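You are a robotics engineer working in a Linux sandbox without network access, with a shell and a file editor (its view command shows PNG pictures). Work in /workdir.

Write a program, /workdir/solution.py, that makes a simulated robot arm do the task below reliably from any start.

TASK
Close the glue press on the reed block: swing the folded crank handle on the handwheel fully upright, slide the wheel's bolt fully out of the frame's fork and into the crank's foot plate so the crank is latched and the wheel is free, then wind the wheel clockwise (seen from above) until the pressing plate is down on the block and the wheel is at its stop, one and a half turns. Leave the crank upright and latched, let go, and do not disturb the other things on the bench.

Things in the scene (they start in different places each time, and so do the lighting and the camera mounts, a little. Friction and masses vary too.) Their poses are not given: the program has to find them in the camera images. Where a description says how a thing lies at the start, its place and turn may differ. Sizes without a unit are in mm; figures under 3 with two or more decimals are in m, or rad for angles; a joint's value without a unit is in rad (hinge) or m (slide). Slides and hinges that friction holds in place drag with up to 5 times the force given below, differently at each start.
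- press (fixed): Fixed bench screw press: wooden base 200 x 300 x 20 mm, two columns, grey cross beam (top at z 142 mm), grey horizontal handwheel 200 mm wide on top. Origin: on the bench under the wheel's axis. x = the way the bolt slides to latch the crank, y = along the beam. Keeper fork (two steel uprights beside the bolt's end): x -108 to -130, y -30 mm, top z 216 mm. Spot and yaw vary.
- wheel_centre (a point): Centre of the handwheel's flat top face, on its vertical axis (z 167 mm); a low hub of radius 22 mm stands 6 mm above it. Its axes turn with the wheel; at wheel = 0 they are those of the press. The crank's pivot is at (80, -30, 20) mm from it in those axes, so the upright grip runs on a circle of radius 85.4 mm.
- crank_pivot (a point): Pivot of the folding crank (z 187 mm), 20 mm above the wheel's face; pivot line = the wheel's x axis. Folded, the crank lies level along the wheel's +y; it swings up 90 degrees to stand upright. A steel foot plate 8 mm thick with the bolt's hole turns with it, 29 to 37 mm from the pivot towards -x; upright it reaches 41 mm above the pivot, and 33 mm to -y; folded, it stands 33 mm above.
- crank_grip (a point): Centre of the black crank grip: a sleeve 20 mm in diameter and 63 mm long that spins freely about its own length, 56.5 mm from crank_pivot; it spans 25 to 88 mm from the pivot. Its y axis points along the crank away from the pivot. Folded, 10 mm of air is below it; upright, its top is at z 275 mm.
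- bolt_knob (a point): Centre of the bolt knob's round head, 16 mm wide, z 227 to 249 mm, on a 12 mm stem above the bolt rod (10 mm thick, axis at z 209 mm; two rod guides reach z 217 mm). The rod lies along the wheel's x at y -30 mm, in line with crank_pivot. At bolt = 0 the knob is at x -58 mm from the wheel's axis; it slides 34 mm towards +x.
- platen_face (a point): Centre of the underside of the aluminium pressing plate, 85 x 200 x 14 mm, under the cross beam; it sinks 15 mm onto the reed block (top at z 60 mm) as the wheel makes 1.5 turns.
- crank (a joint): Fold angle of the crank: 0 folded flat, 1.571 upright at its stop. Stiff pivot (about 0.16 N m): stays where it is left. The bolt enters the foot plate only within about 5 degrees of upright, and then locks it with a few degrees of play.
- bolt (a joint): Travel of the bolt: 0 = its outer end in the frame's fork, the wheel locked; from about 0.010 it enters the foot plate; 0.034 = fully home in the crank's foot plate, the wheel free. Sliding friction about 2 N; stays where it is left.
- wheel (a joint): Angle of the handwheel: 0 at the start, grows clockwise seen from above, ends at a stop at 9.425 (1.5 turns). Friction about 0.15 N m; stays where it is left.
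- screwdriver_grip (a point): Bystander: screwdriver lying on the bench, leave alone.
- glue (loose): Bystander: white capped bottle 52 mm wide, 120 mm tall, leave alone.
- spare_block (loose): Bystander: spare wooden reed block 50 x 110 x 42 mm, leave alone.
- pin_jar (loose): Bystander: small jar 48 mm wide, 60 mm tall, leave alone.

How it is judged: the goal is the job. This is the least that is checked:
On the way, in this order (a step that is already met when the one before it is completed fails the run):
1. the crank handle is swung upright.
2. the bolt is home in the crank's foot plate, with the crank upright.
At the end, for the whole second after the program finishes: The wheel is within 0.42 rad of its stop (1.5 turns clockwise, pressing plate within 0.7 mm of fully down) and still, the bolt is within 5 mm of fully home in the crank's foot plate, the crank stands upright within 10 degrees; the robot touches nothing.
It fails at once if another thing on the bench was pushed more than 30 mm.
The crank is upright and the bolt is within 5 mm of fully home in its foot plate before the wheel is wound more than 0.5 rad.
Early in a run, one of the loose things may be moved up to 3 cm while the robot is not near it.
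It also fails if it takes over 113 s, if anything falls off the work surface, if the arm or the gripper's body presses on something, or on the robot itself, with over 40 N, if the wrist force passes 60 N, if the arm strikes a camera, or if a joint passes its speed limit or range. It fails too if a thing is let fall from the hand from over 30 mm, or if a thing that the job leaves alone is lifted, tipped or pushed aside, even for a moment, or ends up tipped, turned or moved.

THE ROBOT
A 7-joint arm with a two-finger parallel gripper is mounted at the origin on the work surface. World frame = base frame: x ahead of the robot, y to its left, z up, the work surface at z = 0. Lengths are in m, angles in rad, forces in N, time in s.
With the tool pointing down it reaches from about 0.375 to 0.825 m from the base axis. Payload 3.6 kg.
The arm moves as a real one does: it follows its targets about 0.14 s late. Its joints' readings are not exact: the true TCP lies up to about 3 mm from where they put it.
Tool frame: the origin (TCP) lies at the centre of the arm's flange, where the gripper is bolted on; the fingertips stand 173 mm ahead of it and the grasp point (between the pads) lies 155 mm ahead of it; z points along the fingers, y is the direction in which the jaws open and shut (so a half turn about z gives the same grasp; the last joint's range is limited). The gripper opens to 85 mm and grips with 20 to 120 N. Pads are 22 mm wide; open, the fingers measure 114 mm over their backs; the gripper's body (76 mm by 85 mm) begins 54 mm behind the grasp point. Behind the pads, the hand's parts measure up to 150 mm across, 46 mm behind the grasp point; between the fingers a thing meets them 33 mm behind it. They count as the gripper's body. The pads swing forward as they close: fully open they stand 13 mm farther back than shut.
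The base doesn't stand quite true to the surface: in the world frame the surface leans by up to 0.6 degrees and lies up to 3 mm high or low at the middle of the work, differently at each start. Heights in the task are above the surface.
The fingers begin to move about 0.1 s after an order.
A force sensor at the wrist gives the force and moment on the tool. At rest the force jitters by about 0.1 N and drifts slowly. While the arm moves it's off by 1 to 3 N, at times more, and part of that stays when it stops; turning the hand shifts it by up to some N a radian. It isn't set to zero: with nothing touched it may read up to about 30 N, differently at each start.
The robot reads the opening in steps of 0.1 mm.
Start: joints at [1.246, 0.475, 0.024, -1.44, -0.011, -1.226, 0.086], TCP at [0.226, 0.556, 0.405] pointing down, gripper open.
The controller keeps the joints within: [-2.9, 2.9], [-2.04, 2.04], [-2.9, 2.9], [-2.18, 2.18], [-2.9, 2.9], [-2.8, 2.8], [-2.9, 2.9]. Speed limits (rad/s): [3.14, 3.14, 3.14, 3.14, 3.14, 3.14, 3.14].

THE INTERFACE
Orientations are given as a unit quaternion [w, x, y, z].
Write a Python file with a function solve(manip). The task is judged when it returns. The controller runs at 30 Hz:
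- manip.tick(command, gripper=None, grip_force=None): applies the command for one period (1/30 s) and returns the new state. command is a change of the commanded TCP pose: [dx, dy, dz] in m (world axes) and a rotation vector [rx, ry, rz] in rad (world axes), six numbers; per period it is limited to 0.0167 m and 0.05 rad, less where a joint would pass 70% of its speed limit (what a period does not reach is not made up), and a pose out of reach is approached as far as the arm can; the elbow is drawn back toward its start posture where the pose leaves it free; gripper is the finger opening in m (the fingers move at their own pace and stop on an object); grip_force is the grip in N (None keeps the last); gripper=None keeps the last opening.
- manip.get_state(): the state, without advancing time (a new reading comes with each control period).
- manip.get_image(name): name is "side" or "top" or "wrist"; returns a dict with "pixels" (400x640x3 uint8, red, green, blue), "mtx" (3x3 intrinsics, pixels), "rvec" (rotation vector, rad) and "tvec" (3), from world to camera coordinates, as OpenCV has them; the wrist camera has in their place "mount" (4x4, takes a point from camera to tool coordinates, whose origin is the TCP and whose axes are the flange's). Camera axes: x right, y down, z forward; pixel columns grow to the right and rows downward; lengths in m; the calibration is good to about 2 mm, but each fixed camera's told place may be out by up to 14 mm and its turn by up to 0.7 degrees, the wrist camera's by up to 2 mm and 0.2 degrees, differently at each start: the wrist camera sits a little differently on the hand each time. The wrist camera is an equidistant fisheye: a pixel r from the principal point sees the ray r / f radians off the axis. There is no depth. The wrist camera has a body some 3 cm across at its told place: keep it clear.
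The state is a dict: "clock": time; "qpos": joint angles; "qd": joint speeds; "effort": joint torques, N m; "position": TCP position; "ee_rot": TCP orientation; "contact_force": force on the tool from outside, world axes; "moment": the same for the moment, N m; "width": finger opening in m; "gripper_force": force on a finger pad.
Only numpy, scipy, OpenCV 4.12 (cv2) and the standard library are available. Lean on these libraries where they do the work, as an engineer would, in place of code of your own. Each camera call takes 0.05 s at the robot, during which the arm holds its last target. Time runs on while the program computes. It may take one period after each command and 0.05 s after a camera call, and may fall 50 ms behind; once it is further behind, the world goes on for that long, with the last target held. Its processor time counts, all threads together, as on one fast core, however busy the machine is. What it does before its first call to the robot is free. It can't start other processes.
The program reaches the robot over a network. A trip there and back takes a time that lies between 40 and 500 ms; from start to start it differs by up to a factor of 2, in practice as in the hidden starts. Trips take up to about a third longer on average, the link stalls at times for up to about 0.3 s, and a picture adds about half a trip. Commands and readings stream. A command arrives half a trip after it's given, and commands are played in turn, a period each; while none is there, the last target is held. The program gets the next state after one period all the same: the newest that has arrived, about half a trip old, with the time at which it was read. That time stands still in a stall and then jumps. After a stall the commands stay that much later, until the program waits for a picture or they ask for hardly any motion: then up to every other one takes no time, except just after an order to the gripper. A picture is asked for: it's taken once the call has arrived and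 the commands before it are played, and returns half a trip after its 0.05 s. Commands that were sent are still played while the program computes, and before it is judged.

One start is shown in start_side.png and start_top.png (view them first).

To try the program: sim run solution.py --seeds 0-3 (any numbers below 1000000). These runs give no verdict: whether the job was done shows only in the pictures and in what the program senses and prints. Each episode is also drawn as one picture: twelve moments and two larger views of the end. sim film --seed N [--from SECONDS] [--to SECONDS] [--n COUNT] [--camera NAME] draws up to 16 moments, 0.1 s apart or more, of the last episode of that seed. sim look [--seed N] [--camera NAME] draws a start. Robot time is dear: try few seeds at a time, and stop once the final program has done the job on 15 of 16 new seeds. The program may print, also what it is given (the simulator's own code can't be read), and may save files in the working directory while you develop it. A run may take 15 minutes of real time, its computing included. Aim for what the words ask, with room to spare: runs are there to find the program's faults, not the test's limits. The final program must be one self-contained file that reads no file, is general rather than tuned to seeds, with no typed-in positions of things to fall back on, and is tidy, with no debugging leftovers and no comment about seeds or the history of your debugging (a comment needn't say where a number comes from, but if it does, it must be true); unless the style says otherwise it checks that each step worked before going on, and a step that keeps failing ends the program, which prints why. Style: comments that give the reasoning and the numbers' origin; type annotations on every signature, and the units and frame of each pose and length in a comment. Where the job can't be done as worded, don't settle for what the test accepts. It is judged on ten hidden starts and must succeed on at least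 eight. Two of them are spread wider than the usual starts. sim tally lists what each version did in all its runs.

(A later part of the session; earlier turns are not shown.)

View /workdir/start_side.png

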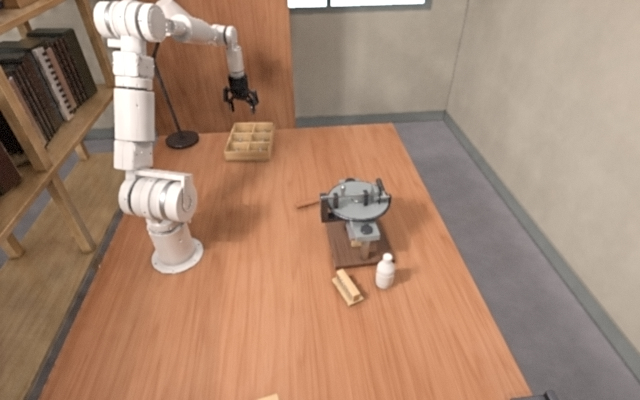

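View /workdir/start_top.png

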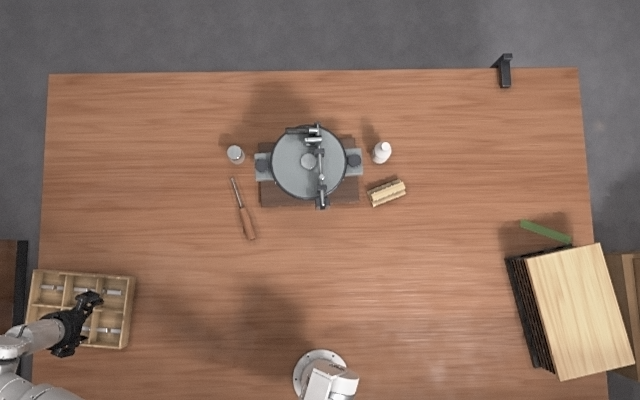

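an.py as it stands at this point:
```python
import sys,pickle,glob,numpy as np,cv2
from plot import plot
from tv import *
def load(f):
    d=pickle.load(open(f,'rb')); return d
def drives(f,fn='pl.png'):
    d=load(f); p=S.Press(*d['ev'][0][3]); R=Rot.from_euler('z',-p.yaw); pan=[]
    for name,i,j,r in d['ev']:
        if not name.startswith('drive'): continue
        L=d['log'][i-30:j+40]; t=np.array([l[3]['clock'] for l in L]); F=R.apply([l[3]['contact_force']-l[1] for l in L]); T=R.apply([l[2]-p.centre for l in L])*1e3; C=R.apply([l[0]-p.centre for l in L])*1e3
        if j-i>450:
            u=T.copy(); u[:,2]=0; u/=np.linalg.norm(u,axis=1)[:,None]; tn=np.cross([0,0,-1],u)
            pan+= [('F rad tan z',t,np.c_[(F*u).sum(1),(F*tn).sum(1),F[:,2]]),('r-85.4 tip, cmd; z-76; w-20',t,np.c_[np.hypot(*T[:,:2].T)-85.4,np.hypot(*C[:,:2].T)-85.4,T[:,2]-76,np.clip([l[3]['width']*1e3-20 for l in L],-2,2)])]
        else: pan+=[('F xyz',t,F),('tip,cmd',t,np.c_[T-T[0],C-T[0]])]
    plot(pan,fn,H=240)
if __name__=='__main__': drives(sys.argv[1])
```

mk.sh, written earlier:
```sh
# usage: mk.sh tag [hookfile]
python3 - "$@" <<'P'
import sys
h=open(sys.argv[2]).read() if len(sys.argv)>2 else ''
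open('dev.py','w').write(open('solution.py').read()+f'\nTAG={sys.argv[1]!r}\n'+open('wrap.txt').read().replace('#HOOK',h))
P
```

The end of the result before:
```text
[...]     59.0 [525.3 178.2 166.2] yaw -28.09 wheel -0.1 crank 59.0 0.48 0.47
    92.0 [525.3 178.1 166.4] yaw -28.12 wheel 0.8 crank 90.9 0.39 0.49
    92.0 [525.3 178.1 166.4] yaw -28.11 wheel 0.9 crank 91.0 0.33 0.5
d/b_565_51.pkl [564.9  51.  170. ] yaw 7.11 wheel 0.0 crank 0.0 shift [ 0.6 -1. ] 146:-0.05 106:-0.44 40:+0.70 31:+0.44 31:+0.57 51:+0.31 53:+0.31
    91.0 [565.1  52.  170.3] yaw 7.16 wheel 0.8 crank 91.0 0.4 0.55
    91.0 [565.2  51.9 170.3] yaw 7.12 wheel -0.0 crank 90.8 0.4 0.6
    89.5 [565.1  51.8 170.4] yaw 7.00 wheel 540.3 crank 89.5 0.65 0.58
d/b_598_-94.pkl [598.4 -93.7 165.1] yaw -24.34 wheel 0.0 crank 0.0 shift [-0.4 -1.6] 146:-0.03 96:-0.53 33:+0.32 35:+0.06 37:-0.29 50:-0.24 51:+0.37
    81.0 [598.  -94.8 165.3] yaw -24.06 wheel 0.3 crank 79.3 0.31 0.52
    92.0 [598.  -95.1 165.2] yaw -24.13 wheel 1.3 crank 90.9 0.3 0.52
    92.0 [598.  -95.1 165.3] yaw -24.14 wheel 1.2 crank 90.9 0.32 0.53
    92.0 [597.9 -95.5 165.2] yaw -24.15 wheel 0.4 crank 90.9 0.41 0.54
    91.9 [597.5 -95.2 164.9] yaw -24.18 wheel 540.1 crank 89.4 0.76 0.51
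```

```bash
cd /workdir; sh mk.sh c; time sim run dev.py --seeds 2,14,15; cat > an3.py <<'E'
from an import *
import sys
pan=[]
for f in sys.argv[1:]:
    d=load(f); p=S.Press(*d['ev'][0][3]); R=Rot.from_euler('z',-p.yaw)
    dr=[e for e in d['ev'] if e[0]=='drive']
    L=d['log'][dr[0][1]-45:dr[1][2]+25]; t=np.array([l[3]['clock'] for l in L]); F=R.apply([l[3]['contact_force']-l[1] for l in L]); T=R.apply([l[2]-p.centre for l in L])
    tz=np.array([R.apply(Rot.from_quat(l[3]['ee_rot'],scalar_first=True).apply([0,0,1])) for l in L])
    u=T-S.PIVOT-.009*tz; x=u[:,0].copy(); u[:,0]=0; rr=np.linalg.norm(u,axis=1); u/=rr[:,None]; tn=np.cross([1,0,0],u)
    pan+=[(f+' F x, rad, tan; angle/5, r-70',t,np.c_[F[:,0],(F*u).sum(1),(F*tn).sum(1),np.degrees(np.arctan2(u[:,2],u[:,1]))/5,rr*1e3-70])]
    L=d['log'][dr[-1][1]-45:dr[-1][2]+25]; t=np.array([l[3]['clock'] for l in L]); F=R.apply([l[3]['contact_force']-l[1] for l in L]); T=R.apply([l[2]-p.centre for l in L])*1e3
    u=T.copy(); u[:,2]=0; u/=np.linalg.norm(u,axis=1)[:,None]; tn=np.cross([0,0,-1],u)
    pan+= [('wind F rad tan z, r-85, z-76',t,np.c_[(F*u).sum(1),(F*tn).sum(1),F[:,2],np.hypot(*T[:,:2].T)-85.4,T[:,2]-76])]
plot(pan,'pl.png',H=230)
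E
python3 an3.py d/c_*
```

View /workdir/pl.png

```text
seed 2: ran (79.15 s, 0.88 s of it while the program computed)
  peaks (forces smoothed over 0.04 s; joint_speed as a share of its limit): {'wrist_N': 33.88, 'joint_speed': 0.35}
  printed:
      [locate 0.0-10.8 Fmax 2.7] [598.4 -93.7 165.1] yaw -24.4 wheel 0.0 crank 0.0
      [drive 16.8-20.0 Fmax 13.4] False +0.1mm w 20.0
      [drive 23.9-28.8 Fmax 33.6] False -9.7mm w 18.2
      [inspect 29.9-32.2 Fmax 2.3] [598.4 -93.7 165.1] yaw -24.4 wheel 1.1 crank 91.1
      [drive 36.3-41.7 Fmax 18.3] True +0.7mm w 32.0
      [inspect 43.0-45.1 Fmax 1.5] [598.4 -93.7 165.1] yaw -24.4 wheel 0.5 crank 90.7
      [drive 50.5-73.9 Fmax 17.9] True -2.6mm w 20.0
      [inspect 75.0-77.7 Fmax 3.5] [598.4 -93.7 165.1] yaw -24.4 wheel 540.1 crank 89.3
    Press closed: wheel at 9.43 rad, crank at 89 degrees and latched.
      qmax [1.24 0.82 0.27 1.66 0.4  1.71 1.59]
seed 14: ran (40.51 s, 0.57 s of it while the program computed)
  peaks (forces smoothed over 0.04 s; joint_speed as a share of its limit): {'wrist_N': 10.03, 'joint_speed': 0.35}
  printed:
      [locate 0.0-9.9 Fmax 2.5] [ 512.  -155.5  168.1] yaw 25.9 wheel 0.0 crank 0.0
      [drive 16.0-19.1 Fmax 9.7] False +0.2mm w 20.0
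    raising the crank: the jaws closed to -0 mm, not on the crank's grip
    raising the crank: the jaws closed to 0 mm, not on the crank's grip
    raising the crank: the jaws closed to -0 mm, not on the crank's grip
    Stopped: raising the crank failed 3 times
      qmax [1.24 0.62 0.34 1.8  0.39 1.59 1.46]
seed 15: ran (38.53 s, 0.56 s of it while the program computed)
  peaks (forces smoothed over 0.04 s; joint_speed as a share of its limit): {'wrist_N': 15.71, 'joint_speed': 0.4}
  printed:
      [locate 0.0-8.6 Fmax 1.9] [528.5 177.8 166. ] yaw -28.1 wheel 0.0 crank 0.0
      [drive 14.9-17.9 Fmax 12.9] False +0.2mm w 19.8
    raising the crank: the jaws closed to 0 mm, not on the crank's grip
    raising the crank: the jaws closed to 0 mm, not on the crank's grip
    raising the crank: the jaws closed to 0 mm, not on the crank's grip
    Stopped: raising the crank failed 3 times
      qmax [1.24 0.8  0.23 1.6  0.37 1.83 1.1 ]
seed 2 drawn, picture: /workdir/pics/film_14_2.png
seed 14 drawn, picture: /workdir/pics/film_14_14.png
seed 15 drawn, picture: /workdir/pics/film_14_15.png
3 run

real	3m34.377s
user	0m0.065s
sys	0m0.021s
Traceback (most recent call last):
  File "/workdir/an3.py", line 7, in <module>
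    L=d['log'][dr[0][1]-45:dr[1][2]+25]; t=np.array([l[3]['clock'] for l in L]); F=R.apply([l[3]['contact_force']-l[1] for l in L]); T=R.apply([l[2]-p.centre for l in L])
                           ~~^^^
IndexError: list index out of range
```

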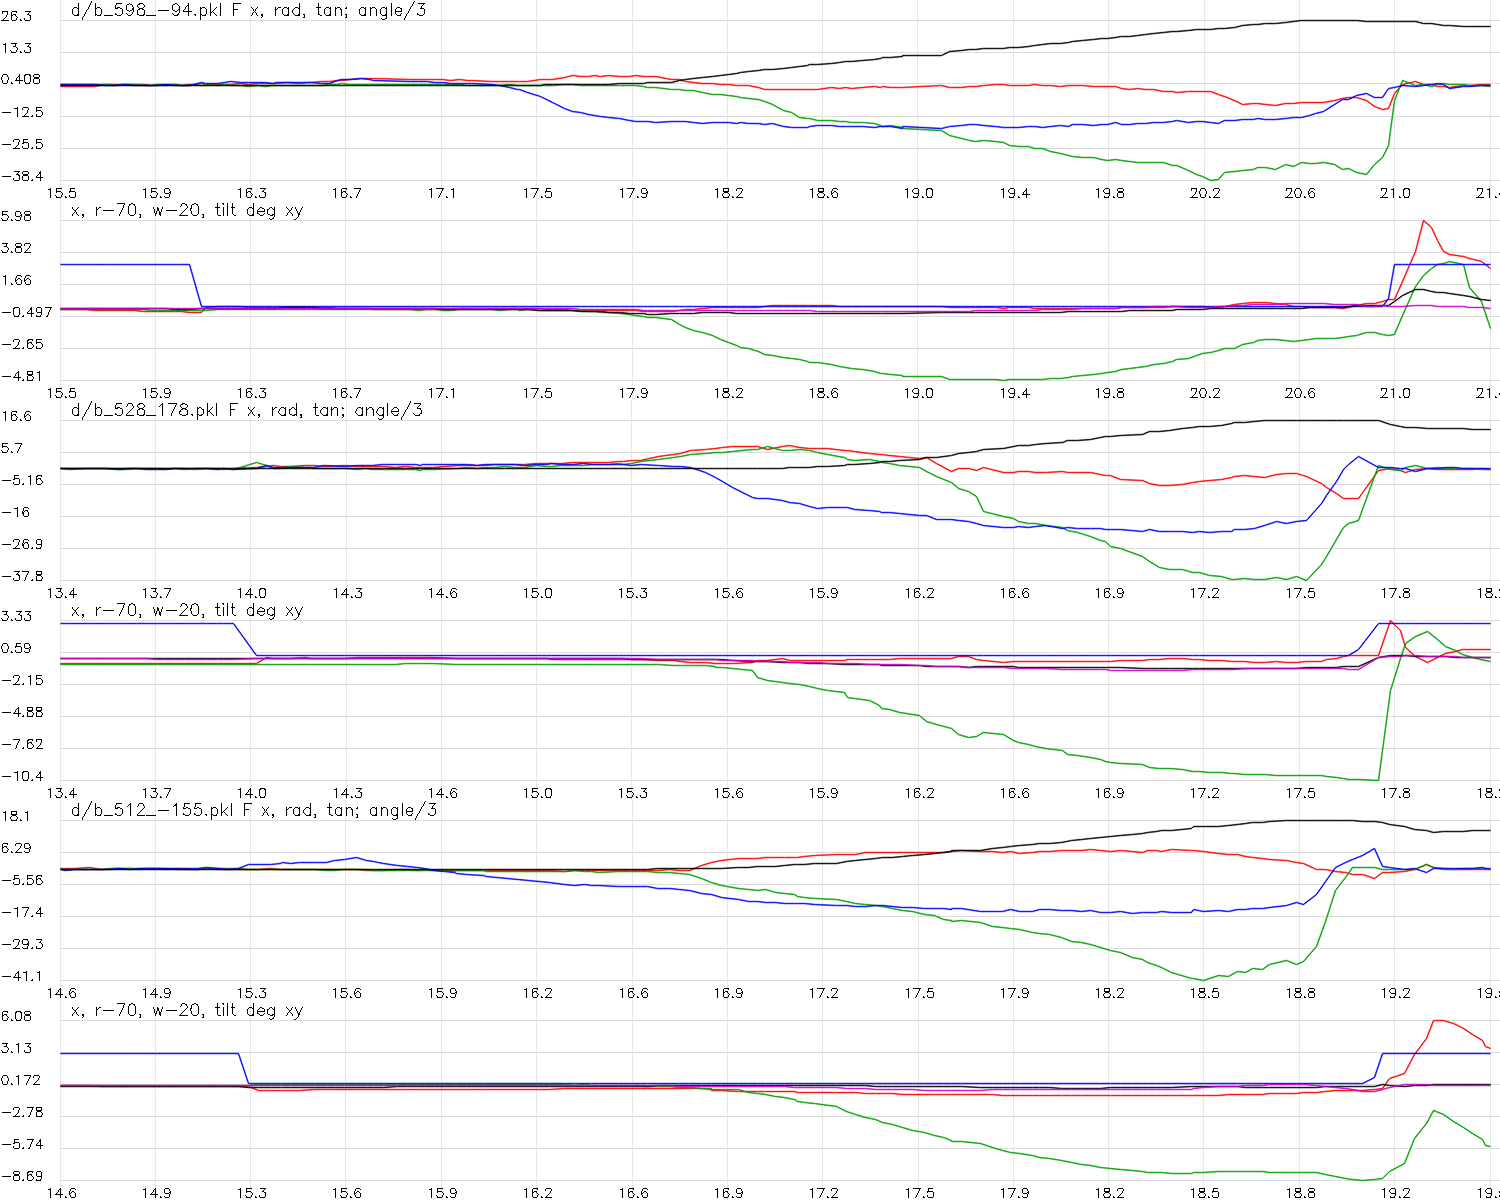

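```bash
cd /workdir; sim film --seed 15 --from 14 --to 22 --n 12 --camera wrist; sed -i 's/dr\[1\]\[2\]+25/dr[0][2]+300/' an3.py; python3 an3.py d/c_598* d/c_528*
```

```text
picture: /workdir/pics/part_0_15.png
Traceback (most recent call last):
  File "/workdir/an3.py", line 5, in <module>
    d=load(f); p=S.Press(*d['ev'][0][3]); R=Rot.from_euler('z',-p.yaw)
  File "/workdir/an.py", line 5, in load
    d=pickle.load(open(f,'rb')); return d
                  ~~~~^^^^^^^^
FileNotFoundError: [Errno 2] No such file or directory: 'd/c_528*'
```

```bash
cd /workdir; python3 an3.py d/c_598* d/c_52*
```

View /workdir/pics/part_0_15.png

View /workdir/pl.png

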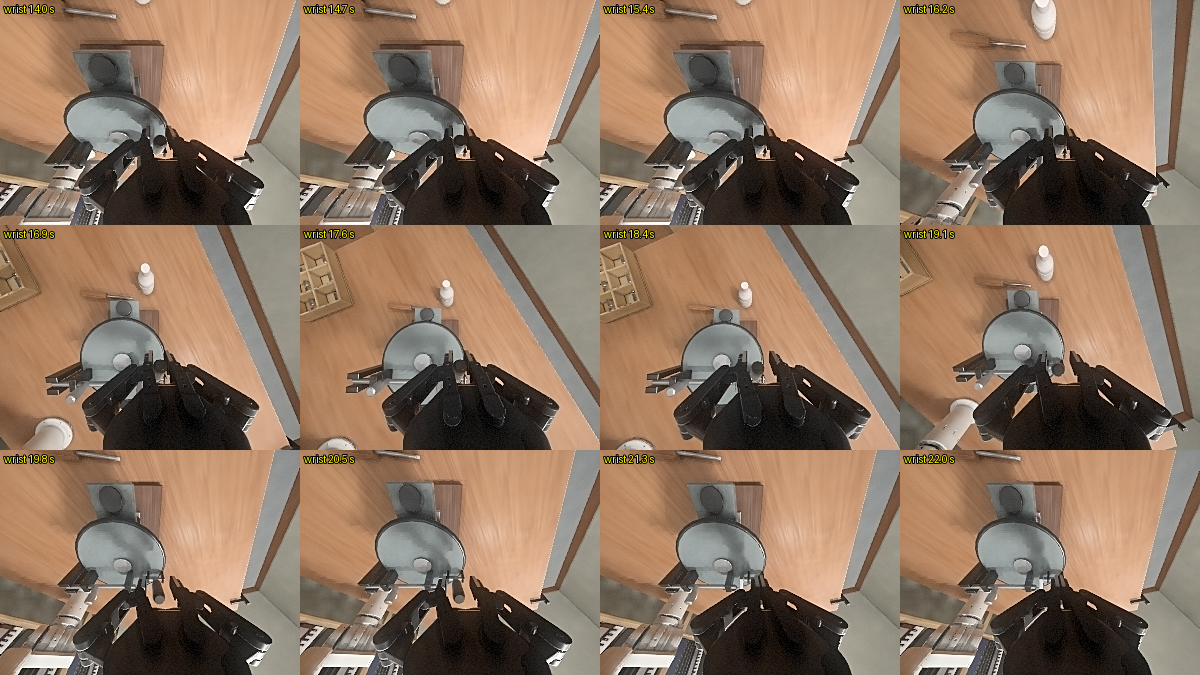

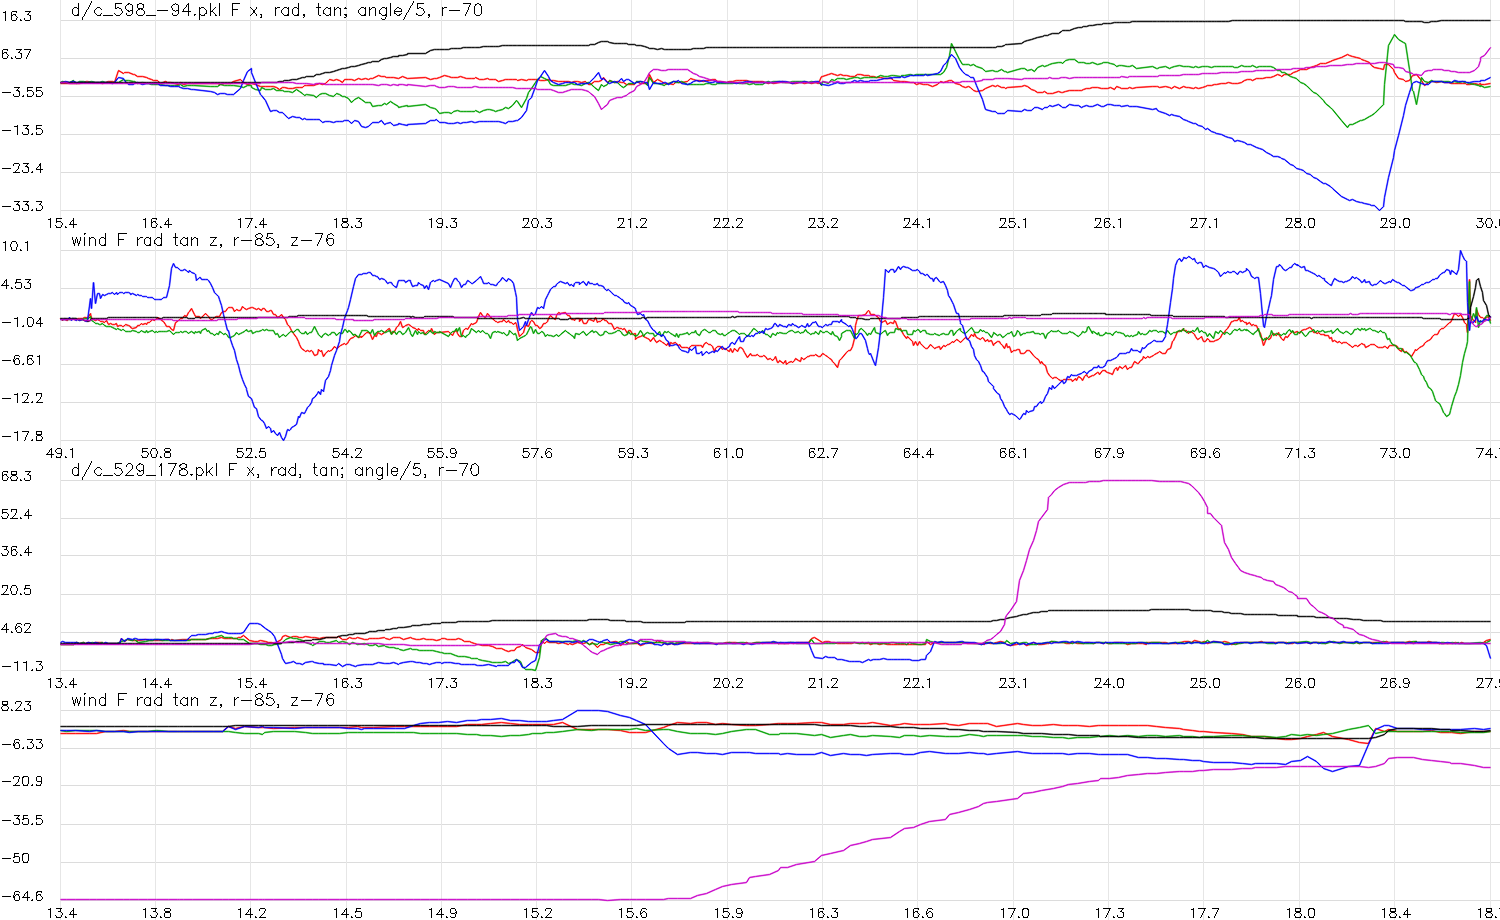

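```bash
cd /workdir; sim film --seed 15 --from 14.7 --to 20.5 --n 4 --camera top; sim film --seed 15 --from 17.8 --to 21.4 --n 4 --camera wrist; python3 - <<'E'
from an import *
d=load(glob.glob('d/c_529*')[0]); p=S.Press(*d['ev'][0][3]); R=Rot.from_euler('z',-p.yaw); i=d['ev'][1][1]
for l in d['log'][i-45:i+240:6]:
    s=l[3]; tz=R.apply(Rot.from_quat(s['ee_rot'],scalar_first=True).apply([0,0,1])); T=R.apply(l[2]-p.centre)-S.PIVOT; C=R.apply(l[0]-p.centre)-S.PIVOT
    print(f"{s['clock']:.2f}",np.round(T*1e3,1),np.round(C*1e3,1),'tilt',np.round(np.degrees(tz[:2]),1),np.round(R.apply(s['contact_force']-l[1]),1),round(s['width']*1e3,1),round(s['gripper_force'],1))
E
```

```text
picture: /workdir/pics/part_1_15.png
picture: /workdir/pics/part_2_15.png
13.45 [-0.4 66.1 -8.2] [ 0.  66.6 -8.3] tilt [ -0.  -21.9] [-0.6 -0.7  0.3] 40.0 0.0
13.65 [-0.4 66.1 -8.3] [ 0.  66.6 -8.3] tilt [ -0.  -21.9] [-0.1 -0.  -0.1] 40.0 0.0
13.85 [-0.4 66.1 -8.3] [ 0.  66.6 -8.3] tilt [ -0.  -21.9] [ 0.2  0.  -0. ] 40.0 0.0
14.05 [-0.4 66.1 -8.3] [ 0.  66.6 -8.3] tilt [ -0.  -21.9] [-0.2  0.1 -0.1] 21.7 0.1
14.21 [-0.2 66.1 -8.3] [ 0.1 66.6 -8.3] tilt [  0.  -21.9] [1.2 1.1 1.7] 19.8 34.4
14.44 [-0.2 66.1 -8.3] [ 0.1 66.7 -8.2] tilt [  0.  -21.9] [1.  1.4 1.5] 19.8 34.4
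14.61 [-0.2 66.1 -8.2] [ 0.2 66.7 -8.2] tilt [  0.  -21.9] [1.2 1.  1.1] 19.8 34.4
14.85 [-0.2 66.1 -8.3] [ 0.3 66.8 -8.2] tilt [  0.  -21.9] [1.5 1.4 3.5] 19.8 34.5
15.04 [-0.2 66.1 -8.4] [ 0.4 66.9 -7.8] tilt [  0.  -21.9] [2.  2.6 4.4] 19.8 34.6
15.23 [-0.3 66.1 -8.4] [ 0.5 67.2 -6.1] tilt [ -0. -22.] [2.1 2.  3.8] 19.8 34.6
15.44 [-0.2 66.3 -8.6] [ 0.6 67.5 -2.8] tilt [ -0.2 -21.7] [ 0.8 -0.3  8.2] 19.8 34.7
15.62 [-0.2 66.8 -8.5] [ 0.7 67.4  2.1] tilt [ -0.2 -20.3] [-0.1 -0.5  2.8] 19.8 34.2
15.84 [-0.4 67.7 -5.9] [ 0.7 67.   8.6] tilt [ -0.2 -16.8] [ 2.8  2.3 -8.4] 19.8 33.4
16.02 [-0.3 67.4  0.3] [ 0.9 65.9 15.5] tilt [ -0.1 -12.8] [ 2.5  0.3 -8.3] 19.8 33.5
16.24 [-0.3 67.   6.1] [ 1.  64.  22.2] tilt [-0.2 -6.7] [ 2.3  2.9 -8.9] 19.8 33.4
16.43 [-0.2 65.7 13.9] [ 1.2 61.4 28.7] tilt [-0.2 -1.4] [ 2.   2.9 -9.2] 19.8 33.4
16.63 [-0.2 63.8 20.5] [ 1.3 58.5 34.3] tilt [-0.2  4.5] [ 1.7  2.9 -8.2] 19.8 33.4
16.85 [-0.1 61.  27.3] [ 1.4 56.  38.3] tilt [-0.2 10.8] [ 2.2  2.3 -8.4] 19.8 33.3
17.05 [ 0.  57.7 32.8] [ 1.5 54.1 40.7] tilt [-0.2 15.7] [ 1.7  2.6 -8.3] 19.8 33.2
17.26 [-0.  55.2 36.7] [ 1.6 53.1 41.8] tilt [-0.2 19.3] [ 1.1  2.8 -8.5] 19.8 33.2
17.44 [-0.1 53.2 39.4] [ 1.7 52.2 42.7] tilt [-0.3 21.3] [ 1.7  2.3 -9.9] 19.8 33.2
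17.64 [-0.  52.2 40.9] [ 1.8 51.2 43.5] tilt [-0.2 22.5] [ -0.3   2.  -11. ] 19.8 33.1
17.86 [ 0.1 51.4 42. ] [ 1.8 52.4 42.1] tilt [-0.2 23.5] [ -2.3   1.2 -12.7] 19.8 33.0
18.04 [ 0.2 50.8 42.6] [ 1.8 53.  41.4] tilt [-0.1 23.8] [ -3.    0.9 -11.1] 19.8 33.1
18.26 [ 0.2 50.  42.5] [ 1.8 53.  41.4] tilt [ 0.  22.4] [ -3.9  -2.4 -13.1] 19.8 33.4
18.46 [ 3.3 53.6 45.9] [ 1.7 52.5 41.4] tilt [ 0.4 22.4] [ 0.  -0.1  1.1] 40.0 0.0
18.63 [ 2.7 53.1 43.6] [ 1.3 51.1 41.4] tilt [ 0.2 22. ] [-0.7  0.2  0.7] 40.0 0.0
18.83 [ 6.8 45.4 41.7] [ 0.8 49.1 41.3] tilt [ 0.4 17.7] [ 0.4 -1.3  0.8] 40.0 0.0
19.06 [ 3.1 48.  41.4] [ 0.4 47.3 41.3] tilt [-0.2  7.3] [ 0.5 -0.2  0.2] 40.0 0.0
19.25 [ 1.1 48.4 41.1] [ 0.  46.1 41.3] tilt [-0.1 -4.3] [-0.2 -0.9  0.4] 40.0 0.0
19.46 [ 0.2 49.  40.4] [-0.  45.9 41.3] tilt [  0.1 -15.3] [-0.   0.5 -0.3] 40.0 0.0
19.62 [-0.3 48.4 39.9] [-0.  45.9 41.3] tilt [  0.1 -20.3] [-0.   0.3 -0.1] 40.0 0.0
19.86 [-0.2 46.4 41.2] [-0.  45.9 41.3] tilt [  0.1 -21.7] [-0.   0.2 -0.2] 40.0 0.0
20.05 [-0.  45.6 41.6] [-0.  45.9 41.3] tilt [  0.  -21.8] [-0.  -0.1 -0.2] 40.0 0.0
20.24 [-0.  45.3 41.6] [-0.  45.9 41.3] tilt [  0.1 -21.9] [ 0.   0.1 -0.2] 40.0 0.0
20.44 [ 0.1 45.2 41.6] [-0.  45.9 41.3] tilt [  0.1 -21.9] [-0.   0.3 -0.3] 40.0 0.0
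20.66 [-0.2 45.4 41.5] [ 0.  45.9 41.3] tilt [  0.  -21.9] [ 0.1 -0.3  0.3] 40.0 0.0
20.83 [-0.3 45.4 41.4] [ 0.  45.9 41.3] tilt [  0.  -21.9] [ 0.2 -0.   0.1] 40.0 0.0
21.02 [-0.4 45.4 41.4] [ 0.  45.9 41.3] tilt [ -0.  -21.9] [ 0.1 -0.3  0.3] 15.5 0.0
21.25 [-1.4 46.9 40.5] [ 0.1 46.  41.3] tilt [ -0.1 -21.8] [ 0.3  3.9 -4.6] 0.0 2.8
21.45 [-1.3 46.8 40.6] [ 0.1 46.3 41.1] tilt [ -0.1 -21.8] [-0.1  5.6 -5.5] 0.0 3.7
21.64 [-1.3 46.8 40.6] [ 0.1 46.6 41. ] tilt [ -0.  -21.8] [-0.4  5.  -5.2] 0.0 3.4
21.85 [-0.9 46.8 40.6] [ 0.  46.9 40.8] tilt [ -0.  -21.8] [-0.5  5.  -4.9] 0.0 3.3
22.03 [-0.5 46.8 40.6] [ 0.  47.  40.8] tilt [  0.  -21.8] [-0.6  5.  -5. ] 0.0 3.5
22.24 [-0.3 46.8 40.7] [ 0.  47.  40.8] tilt [  0.  -21.9] [-0.7  3.1 -1.9] 7.2 1.8
22.43 [ 0.5 44.7 41.5] [ 0.  47.  41.2] tilt [ -0. -22.] [0.2 0.1 0.3] 35.8 0.0
22.62 [-0.  45.3 41.5] [ 0.  47.  57.1] tilt [ -0. -22.] [ 0.  -0.2  0.4] 40.0 0.0
22.85 [ 0.2 46.2 43.1] [ 0.  47.  85.3] tilt [ -0. -22.] [-0.3  0.   0.1] 40.0 0.0
```

View /workdir/pics/part_2_15.png

View /workdir/pics/part_1_15.png

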